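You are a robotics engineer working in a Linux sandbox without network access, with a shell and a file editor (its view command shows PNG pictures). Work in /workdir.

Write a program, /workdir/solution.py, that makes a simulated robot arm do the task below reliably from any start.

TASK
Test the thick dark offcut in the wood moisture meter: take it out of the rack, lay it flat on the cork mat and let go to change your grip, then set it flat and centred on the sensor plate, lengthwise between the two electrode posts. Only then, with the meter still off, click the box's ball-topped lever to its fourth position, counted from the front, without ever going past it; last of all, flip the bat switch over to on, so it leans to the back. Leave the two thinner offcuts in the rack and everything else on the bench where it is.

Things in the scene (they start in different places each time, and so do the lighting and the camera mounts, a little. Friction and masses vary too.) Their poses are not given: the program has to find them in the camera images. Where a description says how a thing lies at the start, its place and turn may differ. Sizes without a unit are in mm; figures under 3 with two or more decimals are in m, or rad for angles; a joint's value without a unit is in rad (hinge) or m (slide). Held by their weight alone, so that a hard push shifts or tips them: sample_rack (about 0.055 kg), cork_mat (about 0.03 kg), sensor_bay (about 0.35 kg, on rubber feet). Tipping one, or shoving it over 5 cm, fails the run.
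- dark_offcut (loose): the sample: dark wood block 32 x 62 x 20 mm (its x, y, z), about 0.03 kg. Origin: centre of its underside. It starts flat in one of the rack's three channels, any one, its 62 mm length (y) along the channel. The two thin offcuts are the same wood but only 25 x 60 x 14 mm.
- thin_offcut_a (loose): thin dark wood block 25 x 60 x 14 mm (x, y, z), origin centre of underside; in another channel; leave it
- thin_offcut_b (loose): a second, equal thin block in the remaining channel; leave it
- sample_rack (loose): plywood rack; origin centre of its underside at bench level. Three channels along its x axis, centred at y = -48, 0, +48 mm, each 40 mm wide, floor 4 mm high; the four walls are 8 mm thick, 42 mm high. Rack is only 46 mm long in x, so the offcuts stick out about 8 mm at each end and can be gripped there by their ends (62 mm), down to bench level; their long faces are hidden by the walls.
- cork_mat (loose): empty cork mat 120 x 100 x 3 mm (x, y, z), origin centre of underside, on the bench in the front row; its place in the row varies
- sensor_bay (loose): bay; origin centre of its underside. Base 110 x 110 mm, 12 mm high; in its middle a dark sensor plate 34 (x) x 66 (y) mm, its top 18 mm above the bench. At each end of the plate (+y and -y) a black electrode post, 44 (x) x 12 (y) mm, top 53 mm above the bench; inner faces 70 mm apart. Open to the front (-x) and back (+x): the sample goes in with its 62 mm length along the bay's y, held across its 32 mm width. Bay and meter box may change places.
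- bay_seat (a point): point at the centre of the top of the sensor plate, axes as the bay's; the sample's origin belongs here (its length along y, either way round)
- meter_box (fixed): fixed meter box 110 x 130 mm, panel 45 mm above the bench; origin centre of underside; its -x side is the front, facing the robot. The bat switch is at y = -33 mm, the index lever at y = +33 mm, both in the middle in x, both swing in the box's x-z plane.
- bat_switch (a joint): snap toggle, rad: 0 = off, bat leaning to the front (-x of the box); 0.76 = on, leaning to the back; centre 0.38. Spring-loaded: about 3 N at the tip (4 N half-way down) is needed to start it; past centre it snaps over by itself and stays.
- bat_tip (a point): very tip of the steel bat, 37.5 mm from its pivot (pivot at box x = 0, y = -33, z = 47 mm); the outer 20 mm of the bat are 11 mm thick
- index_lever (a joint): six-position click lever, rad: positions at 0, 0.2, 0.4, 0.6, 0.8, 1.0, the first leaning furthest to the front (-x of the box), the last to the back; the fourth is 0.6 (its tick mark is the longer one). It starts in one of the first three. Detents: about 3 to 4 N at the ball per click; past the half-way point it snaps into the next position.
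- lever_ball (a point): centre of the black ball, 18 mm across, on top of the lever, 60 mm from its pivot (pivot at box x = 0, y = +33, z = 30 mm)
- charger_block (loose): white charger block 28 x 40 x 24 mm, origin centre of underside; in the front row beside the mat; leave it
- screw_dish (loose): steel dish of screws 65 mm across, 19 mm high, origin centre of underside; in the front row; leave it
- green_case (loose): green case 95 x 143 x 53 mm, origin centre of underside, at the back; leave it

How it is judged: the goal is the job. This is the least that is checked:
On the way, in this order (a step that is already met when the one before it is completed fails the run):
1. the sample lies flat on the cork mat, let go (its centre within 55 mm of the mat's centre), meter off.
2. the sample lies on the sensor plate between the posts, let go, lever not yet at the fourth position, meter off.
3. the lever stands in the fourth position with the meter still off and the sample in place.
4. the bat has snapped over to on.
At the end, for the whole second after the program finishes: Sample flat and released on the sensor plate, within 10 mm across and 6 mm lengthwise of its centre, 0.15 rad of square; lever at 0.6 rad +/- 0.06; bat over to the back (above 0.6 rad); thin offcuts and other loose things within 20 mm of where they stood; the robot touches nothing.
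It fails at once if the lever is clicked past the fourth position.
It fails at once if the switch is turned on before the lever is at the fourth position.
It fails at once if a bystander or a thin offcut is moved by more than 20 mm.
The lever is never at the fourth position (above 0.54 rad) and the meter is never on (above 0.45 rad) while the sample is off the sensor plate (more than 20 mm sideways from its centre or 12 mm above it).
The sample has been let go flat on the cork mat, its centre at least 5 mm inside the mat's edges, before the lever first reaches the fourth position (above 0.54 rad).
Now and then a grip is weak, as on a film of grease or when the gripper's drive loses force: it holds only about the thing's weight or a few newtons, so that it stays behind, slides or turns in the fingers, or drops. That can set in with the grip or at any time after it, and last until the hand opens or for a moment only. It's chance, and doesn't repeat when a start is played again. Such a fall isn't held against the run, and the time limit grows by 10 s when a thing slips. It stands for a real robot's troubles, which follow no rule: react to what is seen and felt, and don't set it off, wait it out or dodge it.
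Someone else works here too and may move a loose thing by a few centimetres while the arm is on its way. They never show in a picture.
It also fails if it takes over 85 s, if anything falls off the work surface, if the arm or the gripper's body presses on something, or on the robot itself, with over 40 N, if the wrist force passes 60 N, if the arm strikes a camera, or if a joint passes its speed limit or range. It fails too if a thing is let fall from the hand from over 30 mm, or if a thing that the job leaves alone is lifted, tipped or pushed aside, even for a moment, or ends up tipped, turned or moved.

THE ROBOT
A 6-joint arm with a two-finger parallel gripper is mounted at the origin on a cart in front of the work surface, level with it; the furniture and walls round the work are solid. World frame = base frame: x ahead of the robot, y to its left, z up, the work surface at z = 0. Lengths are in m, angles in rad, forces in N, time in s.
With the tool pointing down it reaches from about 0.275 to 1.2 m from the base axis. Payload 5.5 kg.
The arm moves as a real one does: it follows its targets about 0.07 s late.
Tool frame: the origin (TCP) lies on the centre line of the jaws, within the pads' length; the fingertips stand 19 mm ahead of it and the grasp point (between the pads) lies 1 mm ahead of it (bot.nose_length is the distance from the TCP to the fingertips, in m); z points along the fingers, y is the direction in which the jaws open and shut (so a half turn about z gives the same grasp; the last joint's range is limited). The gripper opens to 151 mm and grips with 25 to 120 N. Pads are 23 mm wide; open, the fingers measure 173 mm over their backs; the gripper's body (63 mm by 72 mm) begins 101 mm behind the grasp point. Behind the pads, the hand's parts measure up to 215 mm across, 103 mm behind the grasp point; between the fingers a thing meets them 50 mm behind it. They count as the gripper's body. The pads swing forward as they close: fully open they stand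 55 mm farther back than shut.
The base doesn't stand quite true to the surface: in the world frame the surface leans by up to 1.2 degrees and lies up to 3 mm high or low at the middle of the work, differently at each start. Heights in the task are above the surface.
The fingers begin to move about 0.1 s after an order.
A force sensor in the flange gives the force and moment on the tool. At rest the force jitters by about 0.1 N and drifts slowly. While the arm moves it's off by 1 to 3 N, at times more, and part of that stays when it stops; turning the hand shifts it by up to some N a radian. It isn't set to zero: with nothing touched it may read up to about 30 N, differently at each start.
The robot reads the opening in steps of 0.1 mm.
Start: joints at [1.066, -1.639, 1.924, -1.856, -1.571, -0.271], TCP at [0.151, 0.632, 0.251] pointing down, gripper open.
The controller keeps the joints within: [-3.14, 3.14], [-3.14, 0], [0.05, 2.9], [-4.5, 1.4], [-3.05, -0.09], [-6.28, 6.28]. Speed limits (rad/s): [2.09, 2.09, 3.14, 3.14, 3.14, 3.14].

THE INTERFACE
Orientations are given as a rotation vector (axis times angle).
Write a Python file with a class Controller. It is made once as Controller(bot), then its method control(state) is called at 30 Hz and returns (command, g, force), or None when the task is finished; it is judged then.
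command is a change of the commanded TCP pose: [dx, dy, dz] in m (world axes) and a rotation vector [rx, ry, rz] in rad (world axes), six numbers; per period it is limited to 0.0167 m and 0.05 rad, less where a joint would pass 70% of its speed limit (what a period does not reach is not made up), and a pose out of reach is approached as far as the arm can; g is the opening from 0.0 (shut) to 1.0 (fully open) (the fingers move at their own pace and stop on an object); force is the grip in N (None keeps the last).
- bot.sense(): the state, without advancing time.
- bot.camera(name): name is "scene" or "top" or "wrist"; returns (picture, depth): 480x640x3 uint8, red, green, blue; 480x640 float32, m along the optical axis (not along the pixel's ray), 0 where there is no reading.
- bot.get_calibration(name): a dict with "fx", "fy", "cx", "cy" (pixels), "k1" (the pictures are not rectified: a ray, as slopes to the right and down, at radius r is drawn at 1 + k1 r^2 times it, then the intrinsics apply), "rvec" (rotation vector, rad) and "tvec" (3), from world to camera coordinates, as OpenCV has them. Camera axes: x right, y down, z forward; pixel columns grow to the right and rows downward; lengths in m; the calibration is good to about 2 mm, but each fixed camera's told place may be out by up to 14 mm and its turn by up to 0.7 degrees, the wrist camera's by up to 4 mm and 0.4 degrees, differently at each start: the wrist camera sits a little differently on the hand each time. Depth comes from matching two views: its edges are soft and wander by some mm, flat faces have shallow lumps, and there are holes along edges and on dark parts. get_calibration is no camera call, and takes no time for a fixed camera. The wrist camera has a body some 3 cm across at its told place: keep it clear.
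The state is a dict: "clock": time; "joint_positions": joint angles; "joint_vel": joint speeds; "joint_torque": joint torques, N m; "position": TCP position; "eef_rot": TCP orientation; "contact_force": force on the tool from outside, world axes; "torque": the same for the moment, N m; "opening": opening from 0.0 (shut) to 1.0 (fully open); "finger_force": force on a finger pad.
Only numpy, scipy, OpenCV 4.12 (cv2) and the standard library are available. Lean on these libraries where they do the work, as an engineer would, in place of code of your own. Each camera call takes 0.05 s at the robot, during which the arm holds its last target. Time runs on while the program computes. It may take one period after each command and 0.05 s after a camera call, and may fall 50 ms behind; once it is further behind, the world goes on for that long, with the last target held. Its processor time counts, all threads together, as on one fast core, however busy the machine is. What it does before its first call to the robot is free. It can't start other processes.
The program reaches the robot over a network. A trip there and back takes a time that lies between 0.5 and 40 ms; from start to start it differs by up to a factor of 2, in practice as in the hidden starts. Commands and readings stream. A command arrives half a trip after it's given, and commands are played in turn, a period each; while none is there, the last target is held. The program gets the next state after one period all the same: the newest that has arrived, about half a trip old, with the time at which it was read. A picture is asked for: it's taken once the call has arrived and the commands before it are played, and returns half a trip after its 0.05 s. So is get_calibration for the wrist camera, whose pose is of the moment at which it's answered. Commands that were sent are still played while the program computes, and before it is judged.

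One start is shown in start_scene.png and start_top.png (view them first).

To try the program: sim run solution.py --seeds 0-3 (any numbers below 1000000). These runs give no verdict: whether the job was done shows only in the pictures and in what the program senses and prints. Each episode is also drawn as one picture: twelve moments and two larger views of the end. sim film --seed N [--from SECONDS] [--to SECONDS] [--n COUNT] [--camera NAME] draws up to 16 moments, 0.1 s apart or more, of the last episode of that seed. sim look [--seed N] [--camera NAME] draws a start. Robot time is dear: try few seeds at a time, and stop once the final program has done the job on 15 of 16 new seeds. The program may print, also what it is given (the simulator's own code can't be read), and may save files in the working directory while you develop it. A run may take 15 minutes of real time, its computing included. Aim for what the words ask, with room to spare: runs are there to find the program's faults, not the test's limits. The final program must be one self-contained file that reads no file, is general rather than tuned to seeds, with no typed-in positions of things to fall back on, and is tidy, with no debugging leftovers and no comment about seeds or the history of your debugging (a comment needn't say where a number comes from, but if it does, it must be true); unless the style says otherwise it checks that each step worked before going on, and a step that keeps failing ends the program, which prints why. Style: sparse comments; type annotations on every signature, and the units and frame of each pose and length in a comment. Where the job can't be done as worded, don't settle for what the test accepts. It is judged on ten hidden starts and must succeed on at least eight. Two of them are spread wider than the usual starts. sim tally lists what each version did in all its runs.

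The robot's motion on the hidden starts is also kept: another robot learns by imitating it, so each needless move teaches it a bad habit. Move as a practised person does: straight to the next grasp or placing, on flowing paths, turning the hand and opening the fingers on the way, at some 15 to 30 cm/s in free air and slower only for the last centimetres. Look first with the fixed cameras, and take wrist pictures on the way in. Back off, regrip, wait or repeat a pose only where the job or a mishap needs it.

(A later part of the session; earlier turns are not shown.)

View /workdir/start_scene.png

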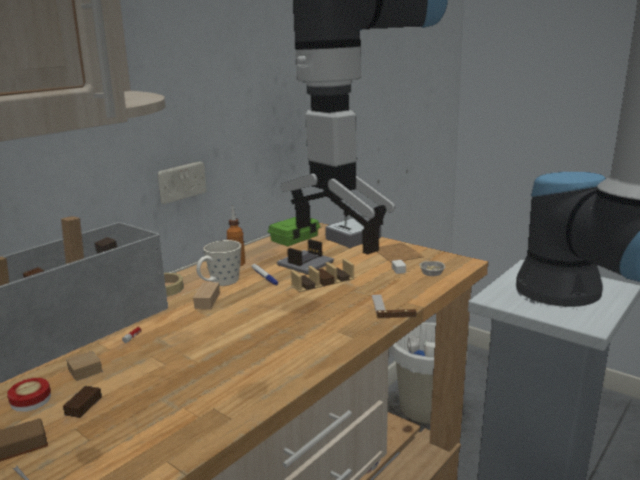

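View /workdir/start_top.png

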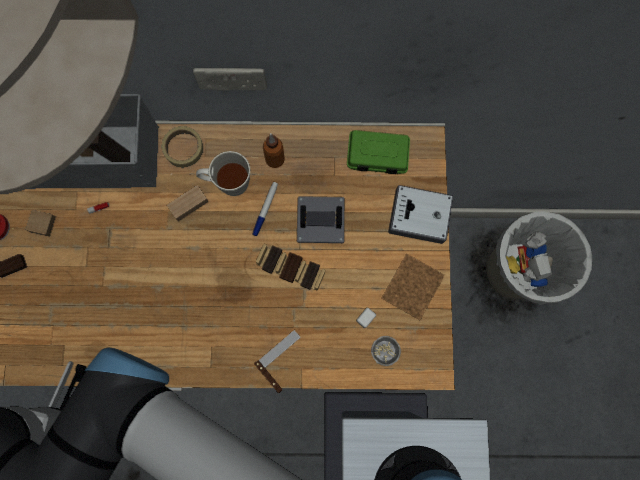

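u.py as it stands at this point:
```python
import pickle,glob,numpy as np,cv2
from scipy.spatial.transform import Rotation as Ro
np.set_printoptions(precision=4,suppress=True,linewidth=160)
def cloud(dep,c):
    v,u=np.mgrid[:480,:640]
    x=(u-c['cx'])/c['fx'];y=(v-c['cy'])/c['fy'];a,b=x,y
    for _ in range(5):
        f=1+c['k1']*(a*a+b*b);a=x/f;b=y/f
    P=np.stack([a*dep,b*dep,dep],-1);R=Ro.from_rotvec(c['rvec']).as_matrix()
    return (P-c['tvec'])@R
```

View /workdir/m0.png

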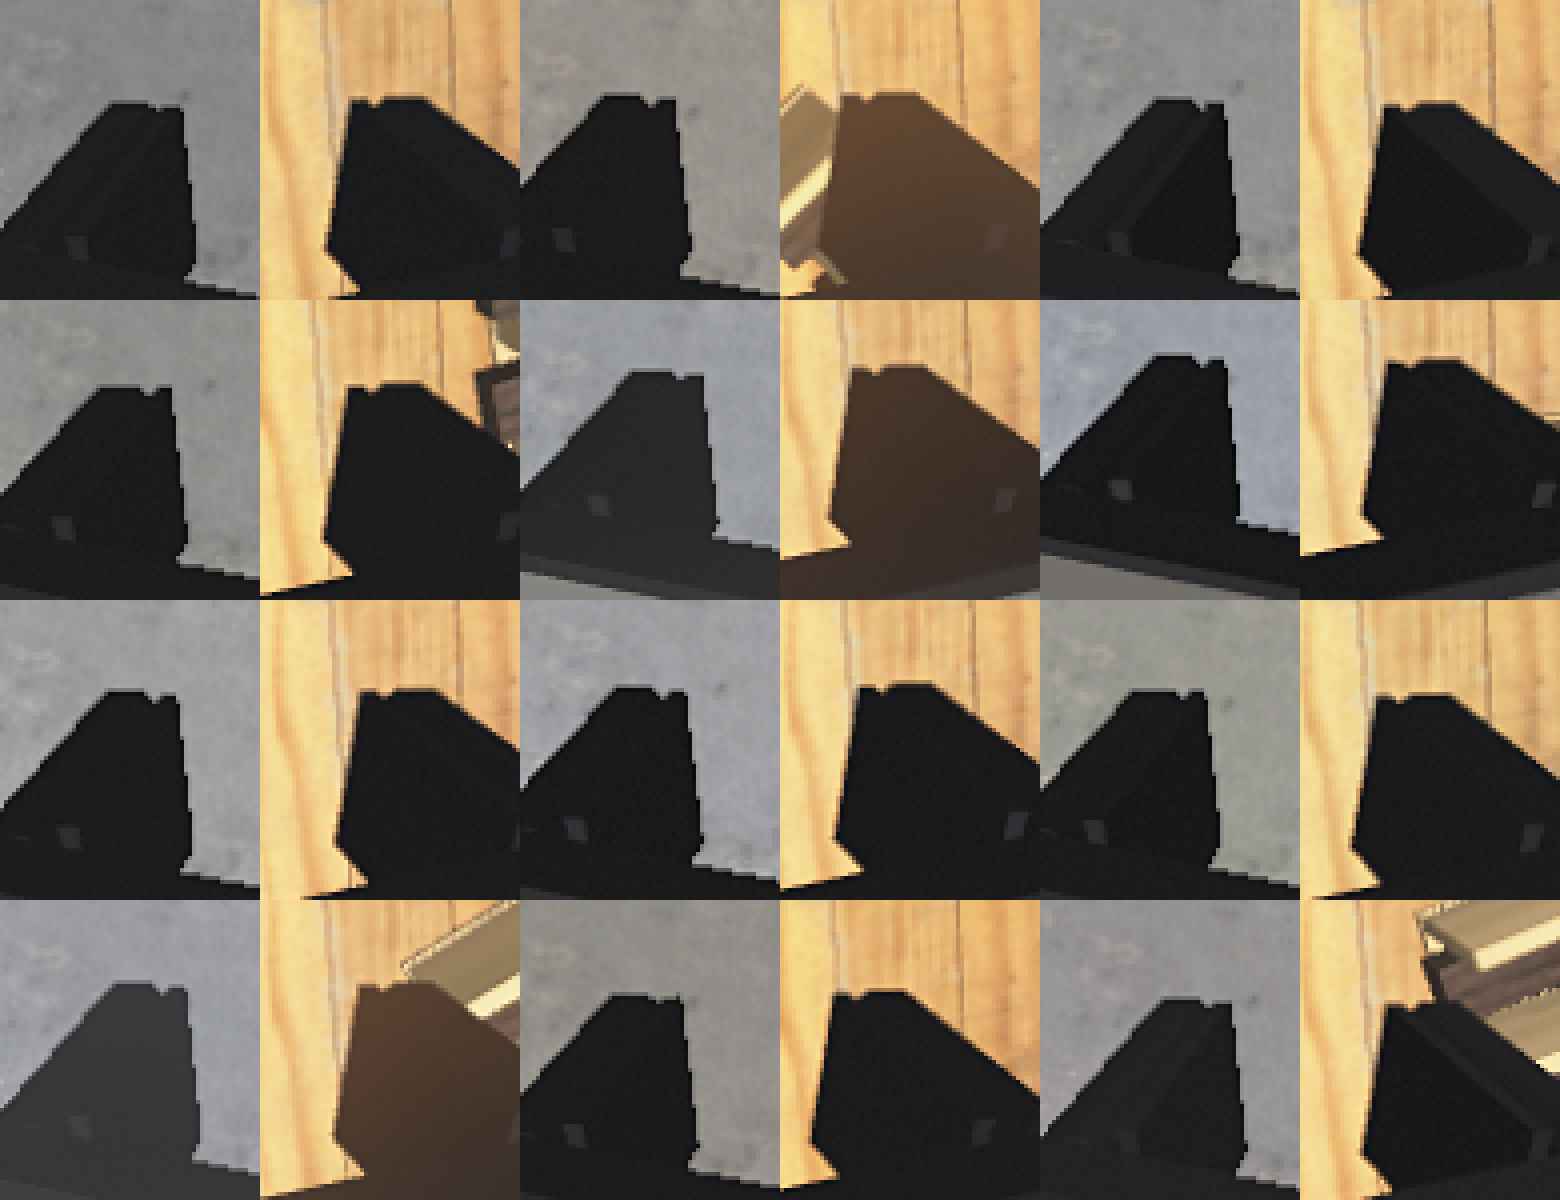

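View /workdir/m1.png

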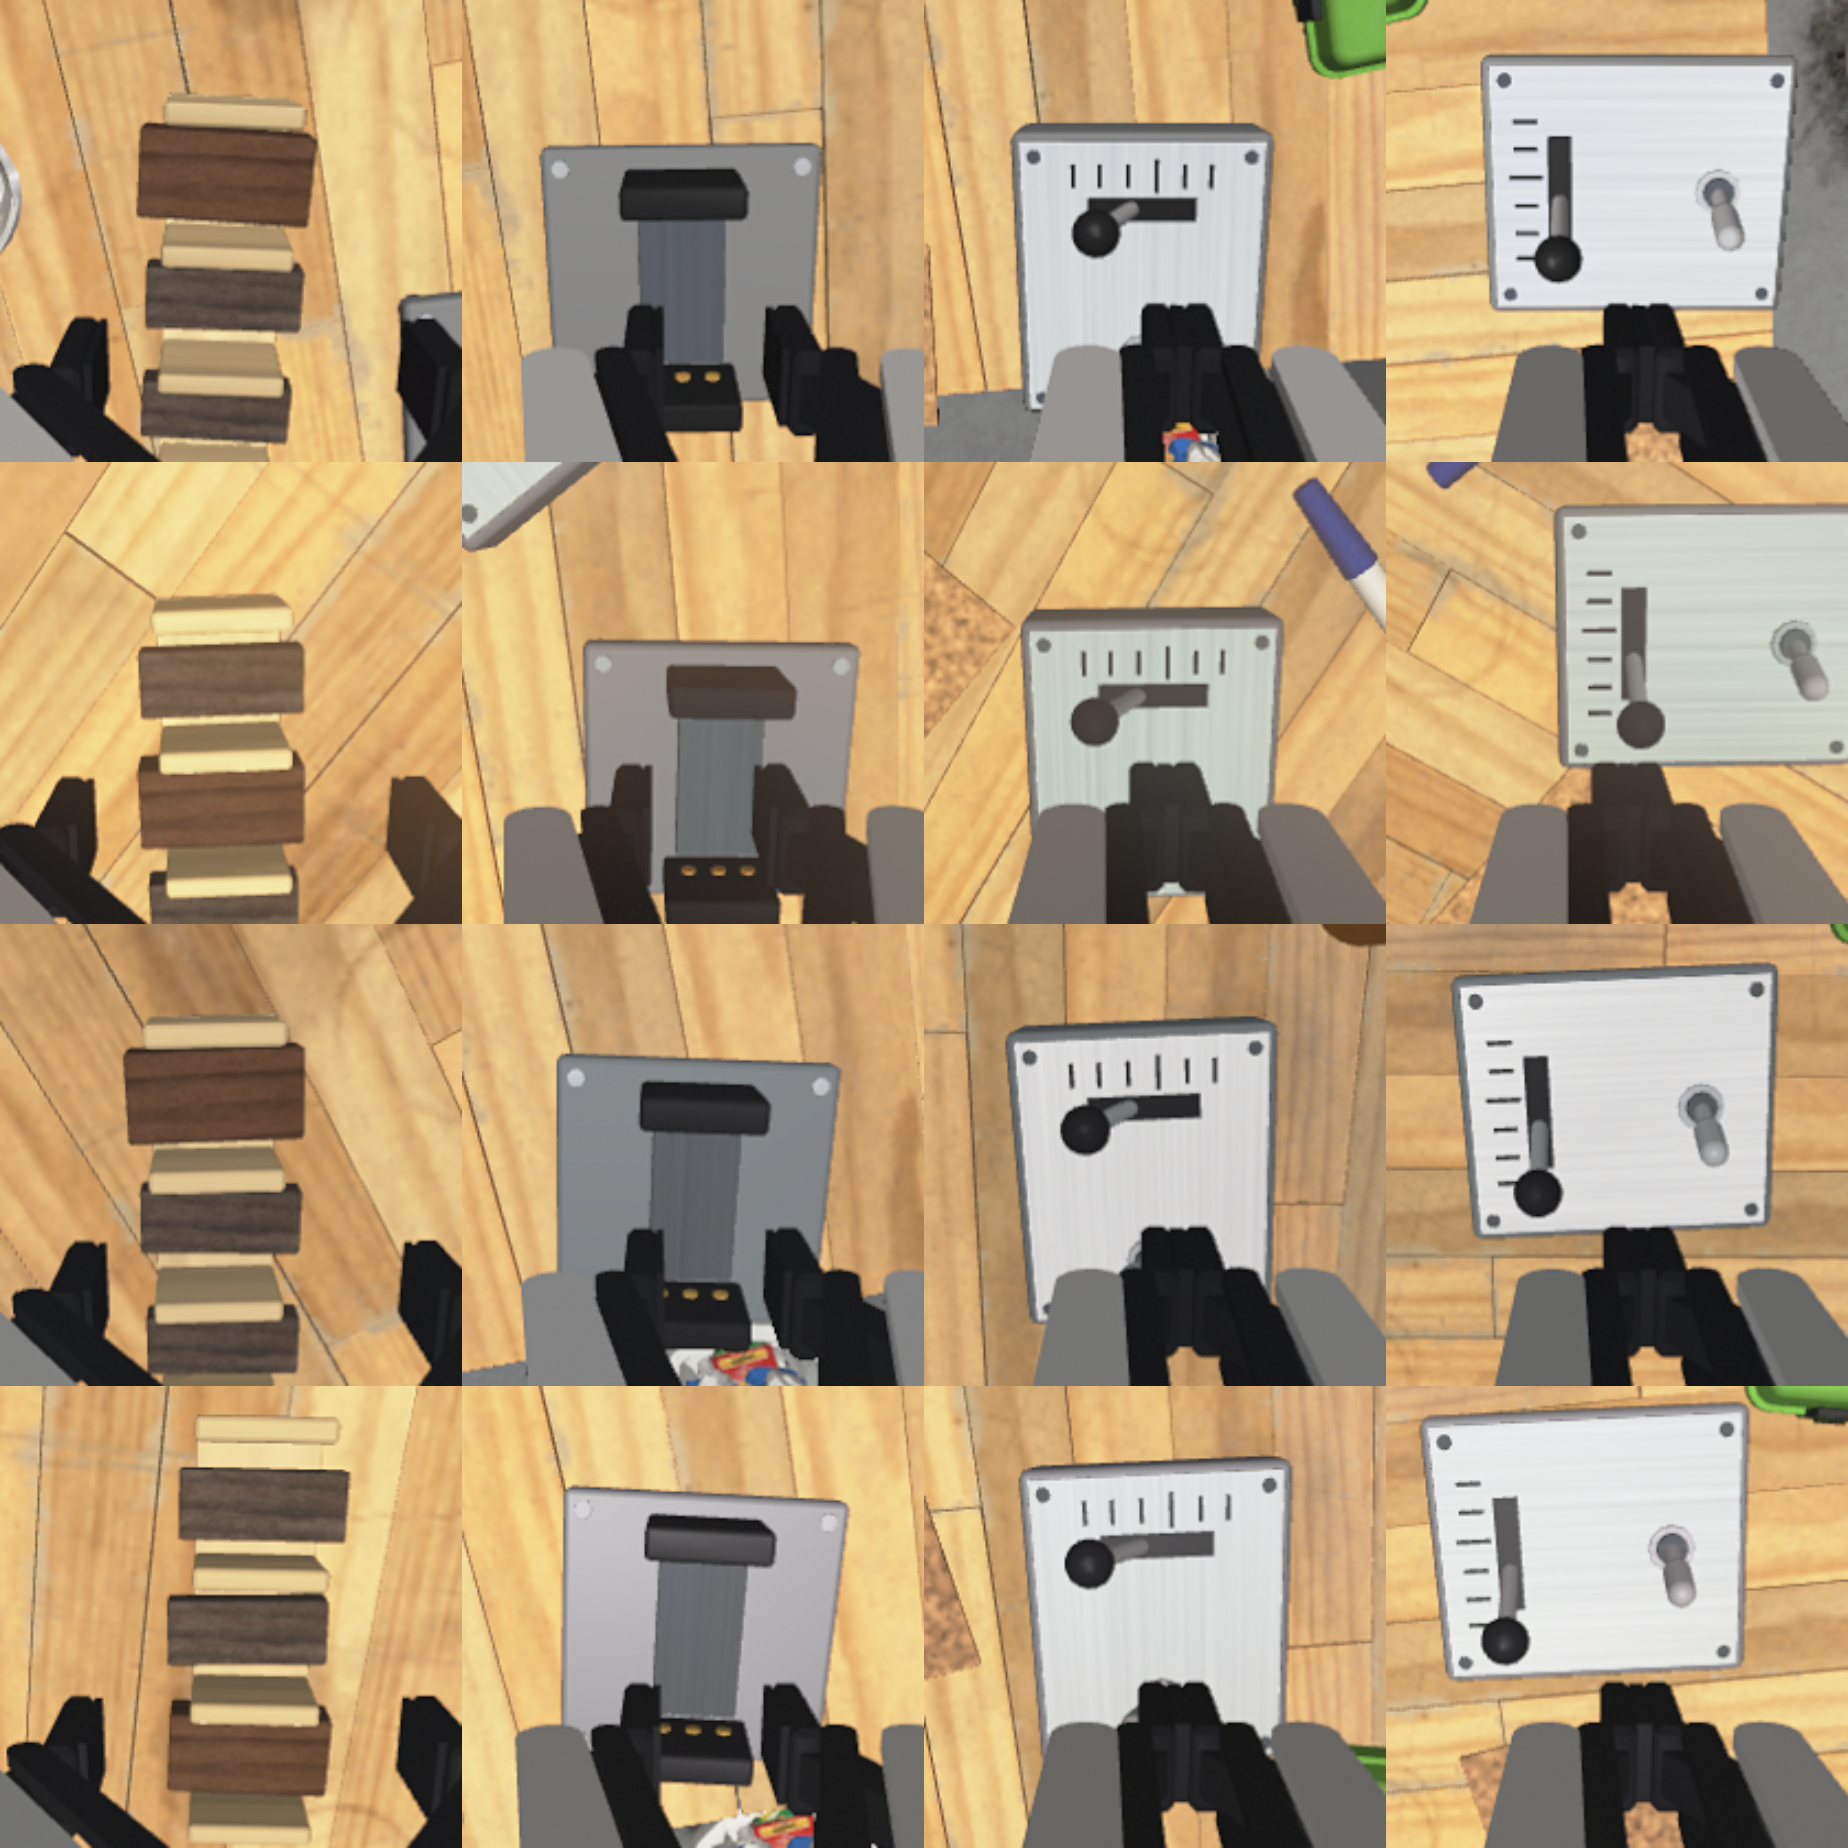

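```bash
cd /workdir; cat > part1.py <<'E'
"""Moisture test: rack -> cork mat (regrip) -> sensor plate, then the index lever, then the bat switch.

Lengths are in m, angles in rad and forces in N. "World" is the robot's base frame. A height is measured
from the bench. A hand pose is [x, y, z, yaw, pitch]: the TCP in world, the heading of the tool's x axis
in world, and the turn about the tool's y (jaw) axis away from pointing straight down.
"""
from __future__ import annotations

from collections import deque
from dataclasses import dataclass
from functools import cache
from itertools import product
from typing import Any, Callable, Generator, Sequence

import cv2
import numpy as np
from scipy.ndimage import gaussian_filter1d
from scipy.spatial.transform import Rotation

Array = np.ndarray
Steps = Generator[None, None, Any]  # yields once per control period

PERIOD = 1 / 30  # s
EXPOSURE = 0.05  # s from taking a picture to the end of the camera call

# Gripper: m, tool frame.
MAX_GAP = 0.151
NOSE = 0.019  # TCP to the shut fingertips
LINK = 0.080  # radius on which the pads swing
PAD_HALF_WIDTH = 0.0115
FINGER = 0.011  # thickness of a finger
TIP_BACK = 0.0098  # pad face to the finger's back, at the very tip
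GRIP_FORCE = 35.0  # N

# Things: m, each in its own frame (origin at the centre of its underside).
LENGTH, WIDTH, THICKNESS = 0.062, 0.032, 0.020
CHANNELS = (-0.048, 0.0, 0.048)  # rack y
RACK_TOP, RACK_FLOOR, THIN_TOP = 0.042, 0.004, 0.018
MAT_TOP = 0.003
BASE_TOP, PLATE_TOP, POST_TOP, POST_Y = 0.012, 0.018, 0.053, 0.041
PANEL_TOP, PANEL_SIZE = 0.045, (0.104, 0.124)
LEVER_PIVOT, LEVER_ARM, BALL_RADIUS = np.array([0.0, 0.033, 0.030]), 0.060, 0.009
LEVER_UPRIGHT, LEVER_GOAL = 0.5, 0.6  # rad, joint values
BALL_TOP = LEVER_PIVOT[2] + LEVER_ARM + BALL_RADIUS
BAT_PIVOT, BAT_REACH, BAT_RADIUS = np.array([0.0, -0.033, 0.047]), 0.014, 0.0055  # reach: tip's lean in x

# Plan views for the coarse search: height looked at, and rectangles (x, y, size x, size y), m, own frame.
FOOTPRINTS = {
    "rack": (0.020, [(0.0, y, 0.060, 0.027) for y in CHANNELS]),
    "mat": (MAT_TOP, [(0.0, 0.0, 0.126, 0.106)]),
    "bay": (BASE_TOP, [(0.0, 0.0, 0.110, 0.110)]),
    "box": (PANEL_TOP, [(0.0, 0.0, 0.110, 0.130)]),
}
CELL = 0.004  # m
YAWS = np.radians(np.arange(-90, 90, 6))
WIDE_GRID, NEAR_GRID = (200, 256), (80, 80)  # cells in world x, y
WORKSPACE = np.array([0.55, 0.20])  # m, world xy: middle of the top camera's search window

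# Colour weights whose sum rises from the inside of an outline to its outside.
DARK, BRIGHT, GREY = np.full(3, 1 / 3), np.full(3, -1 / 3), np.array([0.7, 0.0, -0.7])


class Failure(Exception):
    """A step that keeps failing."""


def wrap(angle: float, period: float = np.pi) -> float:
    return (angle + period / 2) % period - period / 2


def turn(yaw: float) -> Array:
    c, s = np.cos(yaw), np.sin(yaw)
    return np.array([[c, -s, 0.0], [s, c, 0.0], [0.0, 0.0, 1.0]])


def tip_reach(gap: float) -> float:
    """Tool z of the fingertips (m) with the jaws `gap` m apart."""
    return NOSE - LINK + float(np.sqrt(LINK**2 - min(gap, MAX_GAP) ** 2 / 4)) - 0.02 * gap * 0


@dataclass
class Frame:
    origin: Array  # m, in the parent frame (world unless said otherwise)
    axes: Array  # columns: own x, y, z in the parent frame

    def outer(self, points: Any) -> Array:
        return np.asarray(points) @ self.axes.T + self.origin

    def inner(self, points: Any) -> Array:
        return (np.asarray(points) - self.origin) @ self.axes

    def nudged(self, change: Array) -> Frame:
        """Moved by [x, y (m), yaw] in its own frame."""
        return Frame(self.outer([change[0], change[1], 0.0]), self.axes @ turn(change[2]))

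    @property
    def yaw(self) -> float:
        return float(np.arctan2(self.axes[1, 0], self.axes[0, 0]))


@dataclass
class Block:
    frame: Frame  # world; origin at its centre, z out of its upper face, x along that face's longer side
    size: Array  # m, along its frame's axes

    @property
    def flat(self) -> bool:
        return self.size[2] == THICKNESS and self.frame.axes[2, 2] > np.cos(0.2)


@dataclass
class Hold:
    size: Array  # m, the sample's extent along tool x, y, z at zero pitch
    centre: Array  # m, tool frame
    pitch: float = 0.0  # the sample's turn about tool y


class Lens:
    def __init__(self, calibration: dict[str, Any]) -> None:
        self.focal = np.array([calibration["fx"], calibration["fy"]])
        self.centre = np.array([calibration["cx"], calibration["cy"]])
        self.k1 = calibration["k1"]
        rows, columns = np.mgrid[0:480:2, 0:640:2]
        slopes = (np.dstack([columns, rows]) - self.centre) / self.focal
        radius2 = (slopes**2).sum(-1, keepdims=True)
        scale = 1 + self.k1 * radius2 / (1 + self.k1 * radius2) ** 2
        self.rays = np.dstack([slopes / scale, np.ones(rows.shape)]).astype(np.float32)  # every second pixel

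    def project(self, points: Array) -> Array:
        """Pixels of points given in m, camera frame."""
        x, y = points[..., 0] / points[..., 2], points[..., 1] / points[..., 2]
        scale = 1 + self.k1 * (x * x + y * y)
        return np.stack([x * scale, y * scale], -1) * self.focal + self.centre


def camera_frame(calibration: dict[str, Any]) -> Frame:
    axes = Rotation.from_rotvec(calibration["rvec"]).as_matrix().T
    return Frame(-axes @ calibration["tvec"], axes)


class View:
    """A picture with a half-resolution point cloud (m, world) and the bench plane fitted to it."""

    def __init__(self, rgb: Array, depth: Array, lens: Lens, camera: Frame) -> None:
        self.rgb, self.lens, self.camera = rgb, lens, camera
        self.colour = rgb[::2, ::2].astype(np.float32)
        self.valid = depth[::2, ::2] > 0
        self.points = cv2.transform(lens.rays * depth[::2, ::2, None], np.c_[camera.axes, camera.origin])
        self.hidden = np.zeros(self.valid.shape, bool)

        points, colour = self.points[::4, ::4], self.colour[::4, ::4]
        wood = self.valid[::4, ::4] & (np.abs(points[..., 2]) < 0.05) & (colour[..., 0] > 1.25 * colour[..., 2])
        if wood.sum() < 50:
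            raise Failure("the bench is not in the picture")
        design, z = np.c_[points[wood][:, :2], np.ones(wood.sum())], points[wood][:, 2]
        self.plane = np.array([0.0, 0.0, np.median(z)])  # z = a x + b y + c, world
        for tolerance in (0.015, 0.008, 0.004, 0.002):
            close = np.abs(design @ self.plane - z) < tolerance
            self.plane = np.linalg.lstsq(design[close], z[close], rcond=None)[0]
        self.height = np.where(self.valid, self.above(self.points), np.nan).astype(np.float32)
        self.wood = np.median(colour[wood], axis=0)

    def above(self, points: Array) -> Array:
        """Height (m) of world points over the bench."""
        return points[..., 2] - points[..., 0] * self.plane[0] - points[..., 1] * self.plane[1] - self.plane[2]

    def standing(self, xy: Array, yaw: float) -> Frame:
        """The frame of a thing that stands on the bench at xy (m, world)."""
        lean = Rotation.from_rotvec([self.plane[1], -self.plane[0], 0.0]).as_matrix()
        return Frame(np.array([xy[0], xy[1], self.plane @ [xy[0], xy[1], 1.0]]), lean @ turn(yaw))

    def project(self, points: Array) -> Array:
        return self.lens.project(self.camera.inner(points))

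    def hide_hand(self, tool: Frame, reach: float) -> None:
        """Mark the hand and its load, which reach to tool z = `reach` (m)."""
        self.tool = tool
        self.in_tool = cv2.transform(self.points, np.c_[tool.axes.T, -tool.origin @ tool.axes])
        x, y, z = cv2.split(self.in_tool)
        hand = self.valid & (z < reach + 0.003) & (np.abs(x) < 0.045) & (np.abs(y) < 0.125)
        hand = cv2.morphologyEx(hand.astype(np.uint8), cv2.MORPH_CLOSE, np.ones((7, 7), np.uint8))
        self.hidden = cv2.dilate(hand, np.ones((3, 3), np.uint8)) > 0

    def sees(self, points: Array) -> Array:
        pixels = (self.project(points) / 2).astype(np.float32)[None]
        return cv2.remap(self.hidden.astype(np.uint8), pixels, None, cv2.INTER_NEAREST, borderValue=1)[0] == 0


@cache
def stencil_spectra(name: str, grid: tuple[int, int]) -> list[Array]:
    """For each yaw, the spectrum of a stencil that is positive on the footprint and negative round it."""
    axes = [np.fft.fftfreq(n, 1 / n) * CELL for n in grid]
    cells = np.stack(np.meshgrid(*axes, indexing="ij"), -1)
    spectra = []
    for yaw in YAWS:
        u, v = np.moveaxis(cells @ turn(yaw)[:2, :2], -1, 0)
        outside = np.min([np.maximum(np.abs(u - x) - a / 2, np.abs(v - y) - b / 2)
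                          for x, y, a, b in FOOTPRINTS[name][1]], axis=0)
        inner = np.clip(0.5 - outside / CELL, 0, 1)
        rim = np.clip(0.5 - (outside - 0.012) / CELL, 0, 1) - inner
        spectra.append(cv2.dft((0.65 * inner / inner.sum() - 0.35 * rim / rim.sum()).astype(np.float32)))
    return spectra


def resembles(name: str, colour: Array, height: Array, wood: Array) -> Array:
    """Which cells of a plan view (colour, height in m) look like the named thing."""
    red, green, blue = cv2.split(colour)
    light = (red + green + blue) / 3
    brown = (red - blue) / (red + blue + 1) > 0.45 * (wood[0] - wood[2]) / (wood[0] + wood[2])
    if name == "rack":
        return (light < 0.6 * wood.mean()) & (height > 0.008) & (height < 0.04)
    if name == "mat":
        # Cork is speckled in all directions; the bench's grain runs in one.
        speckle = cv2.cornerMinEigenVal(cv2.GaussianBlur(np.log(light + 8), (0, 0), 0.8), 5)
        bench = brown & (np.abs(height) < 0.008)
        return bench & (speckle > 0.012**2)
    grey = ~brown & (green < 1.3 * blue + 4)
    if name == "bay":
        return grey & (height > 0.004) & (height < 0.03)
    return grey & (np.abs(height - PANEL_TOP) < 0.012)


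def search(view: View, name: str, centre: Array, grid: tuple[int, int]) -> tuple[Frame, float]:
    """Coarse pose of a thing in a window round `centre` (m, world xy), and the match's score (up to 1)."""
    xs, ys = [centre[i] + (np.arange(grid[i]) - grid[i] / 2) * CELL for i in (0, 1)]
    x, y = np.meshgrid(xs, ys, indexing="ij")
    z = view.plane[0] * x + view.plane[1] * y + view.plane[2] + FOOTPRINTS[name][0]
    pixels = cv2.resize(view.project(np.dstack([x, y, z])).astype(np.float32), None, fx=2, fy=2)
    colour = cv2.remap(view.rgb, pixels, None, cv2.INTER_LINEAR).astype(np.float32)
    height = cv2.remap(np.where(view.hidden, np.nan, view.height), pixels / 2, None, cv2.INTER_NEAREST,
                       borderValue=np.nan)
    votes = np.where(np.isnan(height), 0, 2.0 * resembles(name, colour, height, view.wood) - 1)
    spectrum = cv2.dft(cv2.resize(votes.astype(np.float32), grid[::-1], interpolation=cv2.INTER_AREA))
    peaks = []
    for yaw, stencil in zip(YAWS, stencil_spectra(name, grid)):
        match = cv2.idft(cv2.mulSpectrums(spectrum, stencil, 0), flags=cv2.DFT_SCALE | cv2.DFT_REAL_OUTPUT)
        _, score, _, (j, i) = cv2.minMaxLoc(match)
        peaks.append((score, xs[i], ys[j], yaw))
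    score, x, y, yaw = max(peaks)
    return view.standing(np.array([x, y]), yaw), score


def edge(start: Any, end: Any, inside: Any, tint: Array) -> Array:
    """Rows of [point, point a little along the edge, point on the inner side (m), colour weights]."""
    start, end = np.asarray(start, float), np.asarray(end, float)
    length = np.linalg.norm(end - start)
    points = start + np.linspace(0.1, 0.9, max(3, int(length / 0.003)))[:, None] * (end - start)
    return np.stack(np.broadcast_arrays(points, points + (end - start) * 0.001 / length, inside, tint), 1)


def outline(view: View, frame: Frame, centre: Sequence[float], size: Sequence[float], tint: Array) -> Array:
    """Silhouette edges of a cuboid whose centre and size are given in m in `frame`."""
    corners = np.array(centre) + np.array(list(product((-0.5, 0.5), repeat=3))) * size
    hull = cv2.convexHull(view.project(frame.outer(corners)).astype(np.float32), returnPoints=False).ravel()
    return np.concatenate([edge(corners[a], corners[b], centre, tint) for a, b in zip(hull, np.roll(hull, 1))])


def align(rgb: Array, edges: Array, draw: Callable[[Array, Array], Array],
          span: Sequence[float]) -> tuple[Array, float]:
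    """The three parameters within +-span that lay the edges best on the picture, and the mean edge strength.

    draw(points, parameters) gives the pixels of the model's points.
    """
    if len(edges) < 10:
        return np.zeros(3), 0.0
    trials = np.array(list(product(np.linspace(-1, 1, 11), repeat=3)))
    best, score = np.zeros(3), 0.0
    for scale in (1.0, 0.3, 0.08):
        reach = np.array(span) * scale
        here, along, inside = np.moveaxis(draw(edges[:, :3], best), 1, 0)
        normal = (along - here)[:, ::-1] * [1, -1]
        normal *= (np.sign(((here - inside) * normal).sum(1)) / np.linalg.norm(normal, axis=1))[:, None]
        slopes = np.array([((draw(edges[:, 0], best + step) - here) * normal).sum(1) for step in np.diag(reach)])
        half = int(2 * np.abs(slopes).sum(0).max()) + 8  # profile samples, two per pixel
        pixels = here[:, None] + normal[:, None] * np.arange(-half, half + 1)[:, None] / 2
        profiles = cv2.remap(rgb, pixels.astype(np.float32), None, cv2.INTER_LINEAR, borderMode=cv2.BORDER_REPLICATE)
        rise = 2 * gaussian_filter1d((profiles * edges[:, None, 3]).sum(-1), 1.6, order=1)
        strength = gaussian_filter1d(np.maximum(rise, 0) / (np.abs(rise) + 15), max(1.0, np.abs(slopes).max() / 5))
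        shifts = np.rint(2 * trials @ slopes).astype(int) + half
        scores = strength[np.arange(len(edges)), shifts].mean(1) - 1e-4 * np.abs(trials).sum(1)
        best, score = best + trials[scores.argmax()] * reach, float(scores.max())
    return best, score


def refine(view: View, frame: Frame, edges: Array, span: Sequence[float]) -> tuple[Frame, float]:
    """Slide and turn `frame` in its own xy plane until its edges fit the picture."""
    edges = edges[view.sees(frame.outer(edges[:, 0]))]
    change, score = align(view.rgb, edges, lambda points, c: view.project(frame.nudged(c).outer(points)), span)
    return frame.nudged(change), score


def true_mount(rgb: Array, lens: Lens, told: Frame) -> Frame:
    """Correct the wrist camera's told mount (tool frame) from where the fully open fingertips appear."""
    x, z, edges = PAD_HALF_WIDTH, tip_reach(MAX_GAP), []
    for side in (-1, 1):
        face, back = side * MAX_GAP / 2, side * (MAX_GAP / 2 + TIP_BACK)
        inside = (0.0, (face + back) / 2, z - 0.005)
        edges += [edge((x, face, z), (-x, face, z), inside, DARK),
                  edge((x, (2 * face + back) / 3, z), (x, back, z), inside, DARK).repeat(2, axis=0),
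                  edge((x, back, z), (x, back, z - 0.016), inside, DARK)]
    shift, score = align(rgb, np.concatenate(edges), lambda points, s: lens.project(told.inner(points - s)),
                         (0.006, 0.006, 0.006))
    print("mount", shift * 1000, score)
    return Frame(told.origin + shift, told.axes) if score > 0.25 else told


def find_mat(view: View, guess: Frame) -> Frame | None:
    mat, score = search(view, "mat", guess.origin, NEAR_GRID)
    print("  mat", mat.origin, mat.yaw, score)
    return mat if score > 0.3 else None


def fit_bay(view: View, bay: Frame, span: Sequence[float]) -> tuple[Frame, float]:
    base = outline(view, bay, (0, 0, BASE_TOP / 2), (0.110, 0.110, BASE_TOP), GREY)
    posts = [outline(view, bay, (0, y, (BASE_TOP + POST_TOP) / 2), (0.044, 0.012, POST_TOP - BASE_TOP), DARK)
             for y in (-POST_Y, POST_Y)]
    return refine(view, bay, np.concatenate([base, *posts]), span)


def find_bay(view: View, guess: Frame) -> Frame | None:
    rough, match = search(view, "bay", guess.origin, NEAR_GRID)
    rough = view.standing(rough.origin, guess.yaw + wrap(rough.yaw - guess.yaw, np.pi / 2))
    bay, score = fit_bay(view, rough, (0.012, 0.012, 0.12))
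    print("  bay", rough.origin, match, bay.origin, bay.yaw, score)
    return bay if match > 0.2 and score > 0.2 else None


def find_box(view: View, guess: Frame) -> Frame | None:
    rough, match = search(view, "box", guess.origin, NEAR_GRID)
    rough = view.standing(rough.origin, guess.yaw + wrap(rough.yaw - guess.yaw, np.pi / 2))
    box, score = refine(view, rough, outline(view, rough, (0, 0, PANEL_TOP), (*PANEL_SIZE, 0), BRIGHT),
                        (0.012, 0.012, 0.12))
    print("  box", rough.origin, match, box.origin, box.yaw, score)
    return box if match > 0.3 and score > 0.25 else None


def ball_centre(angle: float) -> Array:
    """m, box frame."""
    return LEVER_PIVOT + LEVER_ARM * np.array([np.sin(angle - LEVER_UPRIGHT), 0, np.cos(angle - LEVER_UPRIGHT)])


def lever_angle(view: View, box: Frame) -> float | None:
    """The joint value at which a dark disc of the ball's size stands out most."""
    angles = np.arange(-0.1, 1.1, 0.01)
    centres = box.outer([ball_centre(angle) for angle in angles])
    around = np.linspace(0, 2 * np.pi, 24, endpoint=False)
    circle = BALL_RADIUS * np.c_[np.cos(around), np.sin(around)] @ view.camera.axes[:, :2].T
    light = [cv2.remap(view.rgb, view.project(centres[:, None] + k * circle).astype(np.float32), None,
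                       cv2.INTER_LINEAR).mean(axis=(1, 2)) for k in (0.4, 0.85, 1.15)]
    contrast = light[2] - (light[0] + 2 * light[1]) / 3
    print("  lever", angles[contrast.argmax()], contrast.max())
    return float(angles[contrast.argmax()]) if contrast.max() > 35 else None


def bat_is_on(view: View, box: Frame) -> bool:
    x, y, z = (box.inner(view.points[view.valid & ~view.hidden]) - BAT_PIVOT).T
    bat = (np.abs(x) < 0.025) & (np.abs(y) < 0.01) & (z > 0.018) & (z < 0.042)
    print("  bat", bat.sum(), np.median(x[bat]) if bat.any() else None)
    return bat.sum() >= 5 and np.median(x[bat]) > 0.004


def dark_wood(view: View) -> Array:
    red, green, blue = cv2.split(view.colour)
    return (red + green + blue < 0.62 * view.wood.sum()) & (red > 1.2 * blue + 2) & (red > 1.08 * green)


def main_face(points: Array, up: Array) -> tuple[Array, Array] | None:
    """A point on, and the normal of, the best-filled plane that faces roughly `up` (m, the points' frame)."""
    a, b, c = points[np.random.default_rng(0).integers(len(points), size=(3, 80))]
    normals = np.cross(b - a, c - a)
    normals /= np.linalg.norm(normals, axis=1, keepdims=True) + 1e-12
    on = (np.abs(points @ normals.T - (a * normals).sum(1)) < 0.0015) & (np.abs(normals @ up) > 0.65)
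    face = points[on[:, on.sum(0).argmax()]]
    if len(face) < 25:
        return None
    normal = np.linalg.svd(face - face.mean(0), full_matrices=False)[2][2]
    return face.mean(0), normal * np.sign(normal @ up)


def find_sample(view: View, near: Array, radius: float, rack: Frame) -> Block | None:
    """The thick offcut, lying any way up within `radius` (m) of `near` (m, world)."""
    close = np.hypot(view.points[..., 0] - near[0], view.points[..., 1] - near[1]) < radius + LENGTH / 2
    raised = close & (view.height > 0.008) & (view.height < 0.13)
    mask = dark_wood(view) & ~view.hidden & (raised | ~view.valid)
    mask = cv2.morphologyEx(mask.astype(np.uint8), cv2.MORPH_OPEN, np.ones((3, 3), np.uint8))
    _, labels, stats, _ = cv2.connectedComponentsWithStats(mask, connectivity=4)
    sizes = np.array([(LENGTH, WIDTH, THICKNESS), (LENGTH, THICKNESS, WIDTH), (WIDTH, THICKNESS, LENGTH)])
    found = []
    for label in np.flatnonzero(stats[1:, cv2.CC_STAT_AREA] > 40) + 1:
        blob = labels == label
        points = view.points[blob & view.valid].astype(float)
        face = main_face(points, np.array([0.0, 0.0, 1.0])) if len(points) > 30 else None
        if face is None:
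            continue
        top, normal = face
        if normal[2] > np.cos(0.15):
            normal = view.standing(top, 0.0).axes[:, 2]
        plane = Frame(top, Rotation.align_vectors([normal], [[0, 0, 1]])[0].as_matrix())
        blob[blob] = ~view.valid[blob] | (np.abs(plane.inner(view.points[blob])[:, 2]) < 0.005)
        rays = view.lens.rays[blob] @ view.camera.axes.T
        hits = view.camera.origin + rays * ((top - view.camera.origin) @ normal / (rays @ normal))[:, None]
        (x, y), (a, b), degrees = cv2.minAreaRect(plane.inner(hits)[:, :2].astype(np.float32))
        plane = plane.nudged(np.array([x, y, np.radians(degrees + (90 if b > a else 0))]))
        height = float(view.above(plane.origin))
        racked = np.linalg.norm(plane.origin[:2] - rack.origin[:2]) < 0.11
        misfit = np.abs(sizes[:, :2] - [max(a, b), min(a, b)]) @ [0.5, 1] + 3 * np.maximum(sizes[:, 2] - height, 0)
        print("    blob", plane.origin, round(max(a, b), 4), round(min(a, b), 4), round(height, 4), misfit, face[1])
        if racked and height < THIN_TOP + 0.003:
            misfit += 0.008
        size = sizes[misfit.argmin()]
        found.append((misfit.min(), Block(Frame(plane.outer([0, 0, -size[2] / 2]), plane.axes), size)))
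    if not found:
        return None
    misfit, block = min(found, key=lambda pair: pair[0])
    edges = outline(view, block.frame, (0, 0, 0), block.size, DARK)
    block.frame, score = refine(view, block.frame, edges, (0.005, 0.004, 0.12))
    print("  sample", block.frame.origin, wrap(block.frame.yaw), block.size, misfit, score)
    return block if misfit < 0.014 else None
E
cat > t1.py <<'E'
from u import *
import part1 as S,time,io,contextlib
def mount(d_state,t):
    st=d_state;tool=S.Frame(st['position'],Ro.from_rotvec(st['eef_rot']).as_matrix());cam=S.camera_frame(t[2]);L=S.Lens(t[2])
    told=S.Frame(tool.inner(cam.origin),tool.axes.T@cam.axes);m=S.true_mount(t[0],L,told);return L,m,m.origin-told.origin
if __name__=='__main__':
  A=[]
  for s in range(24):
    d=pickle.load(open(f'data/s{s}.pkl','rb'));A.append(mount(d['state'],d['wrist'])[2])
  print(np.mean(A,0)*1000,np.std(A,0)*1000)
  for f in sorted(glob.glob('data/p*.pkl')):
    pics,log,o=pickle.load(open(f,'rb'));L,m,_=mount(pics[0][3],pics[0][1])
    G={k:S.Frame(np.array([v[1],v[2],0]),S.turn(S.wrap(v[3],np.pi/2 if k=='bay' else np.pi))) for k,v in o.items()}
    for tag,t,a,b,e in pics:
        if tag in('start','mv'):continue
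        t0=time.time()
        tool=S.Frame(b['position'],Ro.from_rotvec(b['eef_rot']).as_matrix())
        v=S.View(t[0],t[1],L,S.Frame(tool.outer(m.origin),tool.axes@m.axes));v.hide_hand(tool,S.tip_reach(b['opening']*.151))
        if tag=='rack':S.find_sample(v,G['rack'].origin,.1,G['rack'])
        if tag=='mat':S.find_mat(v,G['mat'])
        if tag=='bay':S.find_bay(v,G['bay'])
        if tag=='box':bx=S.find_box(v,G['box']);S.lever_angle(v,bx);S.bat_is_on(v,bx)
        print('      t',round(time.time()-t0,3))
E
OMP_NUM_THREADS=1 python3 t1.py
```

```text
mount [ 2.04  -0.288  2.832] 0.714877397207549
mount [1.752 3.504 2.04 ] 0.6694656666525484
mount [3.072 0.096 1.2  ] 0.7338522103273951
mount [-0.36   0.936  3.504] 0.7287878924282407
mount [-0.744  0.744 -1.2  ] 0.7157110408818601
mount [-2.664 -0.168  0.   ] 0.7580331393919991
mount [ 0.    -0.264  4.704] 0.7570945463321442
mount [0.    1.656 2.952] 0.7356004492672954
mount [1.104 2.136 2.76 ] 0.7515243807292462
mount [-0.36  -0.744  3.024] 0.6837115194130312
mount [ 2.4    3.312 -0.288] 0.7387173215086448
mount [ 3.24  -0.576  0.816] 0.7010242359765846
mount [-1.296  1.2    4.032] 0.7024884035191059
mount [ 0.    -1.368  3.6  ] 0.7270440349778429
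mount [1.56  0.096 2.424] 0.6866996256701964
mount [-0.36   4.512  4.032] 0.7184962325783335
mount [2.04  1.296 4.224] 0.7110837513620264
mount [-2.496  1.296  4.344] 0.750086004357852
mount [2.136 0.456 4.8  ] 0.7354615868316724
mount [0.84  3.048 1.92 ] 0.6721938951699948
mount [-0.096  0.744  2.976] 0.713422095801417
mount [-1.56   0.456  3.024] 0.7673897935115227
mount [1.272 0.096 0.504] 0.742686222638015
mount [0.936 0.36  5.136] 0.7344187733510251
[0.519 0.939 2.64 ] [1.5868 1.4337 1.6813]
mount [1.752 3.504 2.04 ] 0.6693260025002866
    blob [0.3324 0.4443 0.0199] 0.0573 0.0249 0.0185 [0.014  0.0478 0.1481] [0.0012 0.0182 0.9998]
    blob [0.3616 0.4044 0.0257] 0.0587 0.0436 0.0246 [0.0132 0.0474 0.1491] [0.014  0.0057 0.9999]
    blob [0.3892 0.3708 0.0192] 0.0579 0.0228 0.0185 [0.0158 0.0453 0.1462] [ 0.036  -0.0208  0.9991]
  sample [0.3642 0.4019 0.0156] 0.6574883292666991 [0.062 0.032 0.02 ] 0.013186996966600417 0.4692567884451424
      t 0.013
    blob [0.3326 0.4446 0.0198] 0.0579 0.0244 0.0184 [0.0145 0.0473 0.1482] [0.013  0.0144 0.9998]
    blob [0.3715 0.3916 0.0233] 0.0726 0.0603 0.0224 [0.0336 0.0744 0.1794] [ 0.1104 -0.0843  0.9903]
  sample [0.3311 0.4472 0.0098] 0.6583332898679024 [0.062 0.032 0.02 ] 0.022542336854670695 0.31147743034289666
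      t 0.009
  mat [0.409  0.209  0.0006] -0.20950611440211692 0.6220415234565735
      t 0.007
  mat [0.409  0.209  0.0004] -0.20950462596139127 0.5486741065979004
      t 0.004
  bay [ 0.625   0.049  -0.0027] 0.5418416261672974 [ 0.625   0.0457 -0.0027] -0.12104282139641007 0.5359834503859439
      t 0.018
  bay [ 0.625   0.049  -0.0029] 0.4864303171634674 [ 0.6252  0.0457 -0.0029] -0.1138417451657448 0.5151927860600316
      t 0.014
  box [ 0.557   0.229  -0.0018] 0.5276644825935364 [ 0.5585  0.226  -0.0019] 0.5385988070057037 0.5044190349844048
  lever 0.0999999999999999 93.81018518518518
  bat 0 None
      t 0.014
  box [ 0.561   0.229  -0.0021] 0.8055906295776367 [ 0.5585  0.2292 -0.0021] 0.5333606928273069 0.44914648976987775
  lever 0.06999999999999992 107.01388888888887
  bat 50 -0.010360265834335747
      t 0.012
mount [3.072 0.096 1.2  ] 0.7348978488092455
    blob [0.3997 0.3188 0.0236] 0.0599 0.0331 0.0243 [0.0021 0.0373 0.1402] [-0.0006 -0.0074  1.    ]
    blob [0.3893 0.2722 0.0171] 0.0579 0.0246 0.0185 [0.014  0.0472 0.1481] [-0.0087 -0.0073  0.9999]
    blob [0.3769 0.2265 0.0167] 0.0582 0.0247 0.0187 [0.013  0.0464 0.1476] [-0.0079 -0.057   0.9983]
  sample [0.3997 0.3179 0.0136] -0.27659093580613714 [0.062 0.032 0.02 ] 0.0021315814703702918 0.6816929596712582
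      t 0.01
    blob [0.3997 0.3192 0.0235] 0.0601 0.0334 0.0244 [0.0024 0.0372 0.1403] [-0.0062 -0.0112  0.9999]
    blob [0.3895 0.2723 0.0169] 0.0586 0.0248 0.0185 [0.0135 0.0471 0.1486] [-0.0034 -0.0201  0.9998]
    blob [0.3764 0.2238 0.0162] 0.0589 0.0238 0.0185 [0.0141 0.0458 0.1477] [-0.0165 -0.063   0.9979]
  sample [0.3995 0.3178 0.0135] -0.2759711233411606 [0.062 0.032 0.02 ] 0.0023663976937532416 0.670203699496442
      t 0.009
  mat [ 0.441  -0.043  -0.0051] -0.10474556217409357 0.7074925303459167
      t 0.004
  mat [ 0.441  -0.043  -0.0054] -0.20945732737728642 0.6171479821205139
      t 0.004
  bay [ 0.509   0.197  -0.0018] 0.6433162093162537 [ 0.5089  0.1944 -0.0019] -0.08792125877583029 0.5490584738064844
      t 0.011
  bay [ 0.509  0.197 -0.002] 0.5725941061973572 [ 0.5085  0.1944 -0.002 ] -0.08792122302697063 0.5362326344797448
      t 0.012
  box [ 0.613 -0.023 -0.004] 0.5888299345970154 [ 0.6122 -0.0238 -0.004 ] -0.09901593341153062 0.5284282117441039
  lever 0.18999999999999986 128.97685185185185
  bat 0 None
      t 0.011
  box [ 0.613  -0.023  -0.0042] 0.7991628050804138 [ 0.613  -0.0233 -0.0042] -0.10475092325370096 0.4860244688255664
  lever 0.17999999999999985 167.24537037037038
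  bat 49 -0.010008414204032678
      t 0.012
mount [-0.36   0.936  3.504] 0.7285981153646236
    blob [0.4296 0.5059 0.0135] 0.0565 0.0237 0.0182 [0.0164 0.0477 0.1472] [-0.0049 -0.0094  0.9999]
    blob [0.4296 0.4592 0.0134] 0.0588 0.0238 0.0183 [0.015  0.0465 0.1483] [-0.0169  0.0097  0.9998]
    blob [0.4363 0.4093 0.0195] 0.0614 0.0421 0.0244 [0.0104 0.0452 0.1497] [-0.028  -0.0176  0.9995]
  sample [0.4366 0.4051 0.0095] 0.09065800094112131 [0.062 0.032 0.02 ] 0.010362019926309585 0.4359057782103753
      t 0.01
    blob [0.4297 0.5061 0.0136] 0.0586 0.024 0.0184 [0.0146 0.0467 0.1482] [-0.0113  0.0105  0.9999]
    blob [0.4294 0.4614 0.0134] 0.0586 0.0268 0.0183 [0.0119 0.0495 0.1511] [-0.021   0.008   0.9997]
    blob [0.4362 0.4061 0.0194] 0.0605 0.0482 0.0244 [0.017  0.0519 0.1554] [-0.012  -0.0251  0.9996]
  sample [0.4367 0.4018 0.0094] 0.07257518501087312 [0.062 0.032 0.02 ] 0.016966723069548606 0.4049101977428318
      t 0.01
  mat [ 0.489   0.225  -0.0052] 0.10470852216639065 0.6751220226287842
      t 0.006
  mat [ 0.489   0.225  -0.0053] 0.10470758798152889 0.6721809506416321
      t 0.005
  bay [ 0.565   0.005  -0.0047] 0.6629560589790344 [ 0.5658  0.0008 -0.0048] -0.26080262996275855 0.5824893686968914
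      t 0.013
  bay [ 0.565   0.005  -0.0048] 0.6084495782852173 [ 0.5655  0.0007 -0.0048] -0.2642362995929055 0.5740978931621334
      t 0.012
  box [ 0.645   0.209  -0.0017] 0.6596870422363281 [ 0.6461  0.2048 -0.0017] -0.058727774190724794 0.5720356690946824
  lever 0.059999999999999915 131.69444444444446
  bat 2 -0.013280357806427182
      t 0.011
  box [ 0.645   0.205  -0.0019] 0.7983303666114807 [ 0.6476  0.2068 -0.0018] -0.05692162990927985 0.574971761106613
  lever 0.049999999999999906 182.12037037037038
  bat 61 -0.009588799096211176
      t 0.013
mount [ 2.112 -0.264  2.784] 0.7074705926332233
    blob [0.4018 0.3672 0.0262] 0.0599 0.0318 0.0245 [0.0012 0.0354 0.1383] [ 0.0136 -0.0004  0.9999]
    blob [0.3816 0.324  0.0198] 0.0568 0.0222 0.0186 [0.0167 0.0451 0.145 ] [ 0.01   -0.0183  0.9998]
    blob [0.3559 0.279  0.0195] 0.0591 0.0222 0.0187 [0.0151 0.0436 0.1458] [-0.0002 -0.0556  0.9985]
  sample [0.4018 0.3666 0.0162] -0.5018951343692439 [0.062 0.032 0.02 ] 0.001203070312738419 0.7031132665843323
      t 0.01
    blob [0.4019 0.3672 0.0263] 0.0601 0.0317 0.0246 [0.0012 0.0349 0.138 ] [ 0.0096 -0.011   0.9999]
    blob [0.3813 0.3235 0.0199] 0.0576 0.0225 0.0186 [0.0159 0.0449 0.1455] [ 0.0031 -0.0274  0.9996]
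    blob [0.3556 0.2777 0.0196] 0.0582 0.0243 0.0187 [0.0135 0.046  0.1472] [-0.0053 -0.0513  0.9987]
  sample [0.4018 0.3665 0.0163] -0.494701770654272 [0.062 0.032 0.02 ] 0.0011982572376728062 0.6812654410399788
      t 0.01
  mat [ 0.425   0.053  -0.0018] 0.10475091239164884 0.6557914018630981
      t 0.004
  mat [ 0.429   0.053  -0.0018] 0.10475277191790218 0.5771791338920593
      t 0.004
  bay [ 0.605  -0.023  -0.0022] 0.6488871574401855 [ 0.6045 -0.0263 -0.0022] -0.24495960492505986 0.5684729692346412
      t 0.012
  bay [ 0.605  -0.023  -0.0022] 0.5758325457572937 [ 0.6046 -0.0263 -0.0022] -0.25071962828606464 0.5572008525518868
      t 0.013
  box [0.649  0.201  0.0003] 0.6382301449775696 [0.6499 0.1982 0.0003] 0.042781267484904746 0.6074194227051208
  lever 0.1099999999999999 142.9398148148148
  bat 0 None
      t 0.012
  box [0.653  0.201  0.0001] 0.7933517694473267 [0.6511 0.2006 0.0001] 0.0408116038595901 0.5662894833408049
  lever 0.1099999999999999 177.44907407407408
  bat 57 -0.008881390007775736
      t 0.013
```

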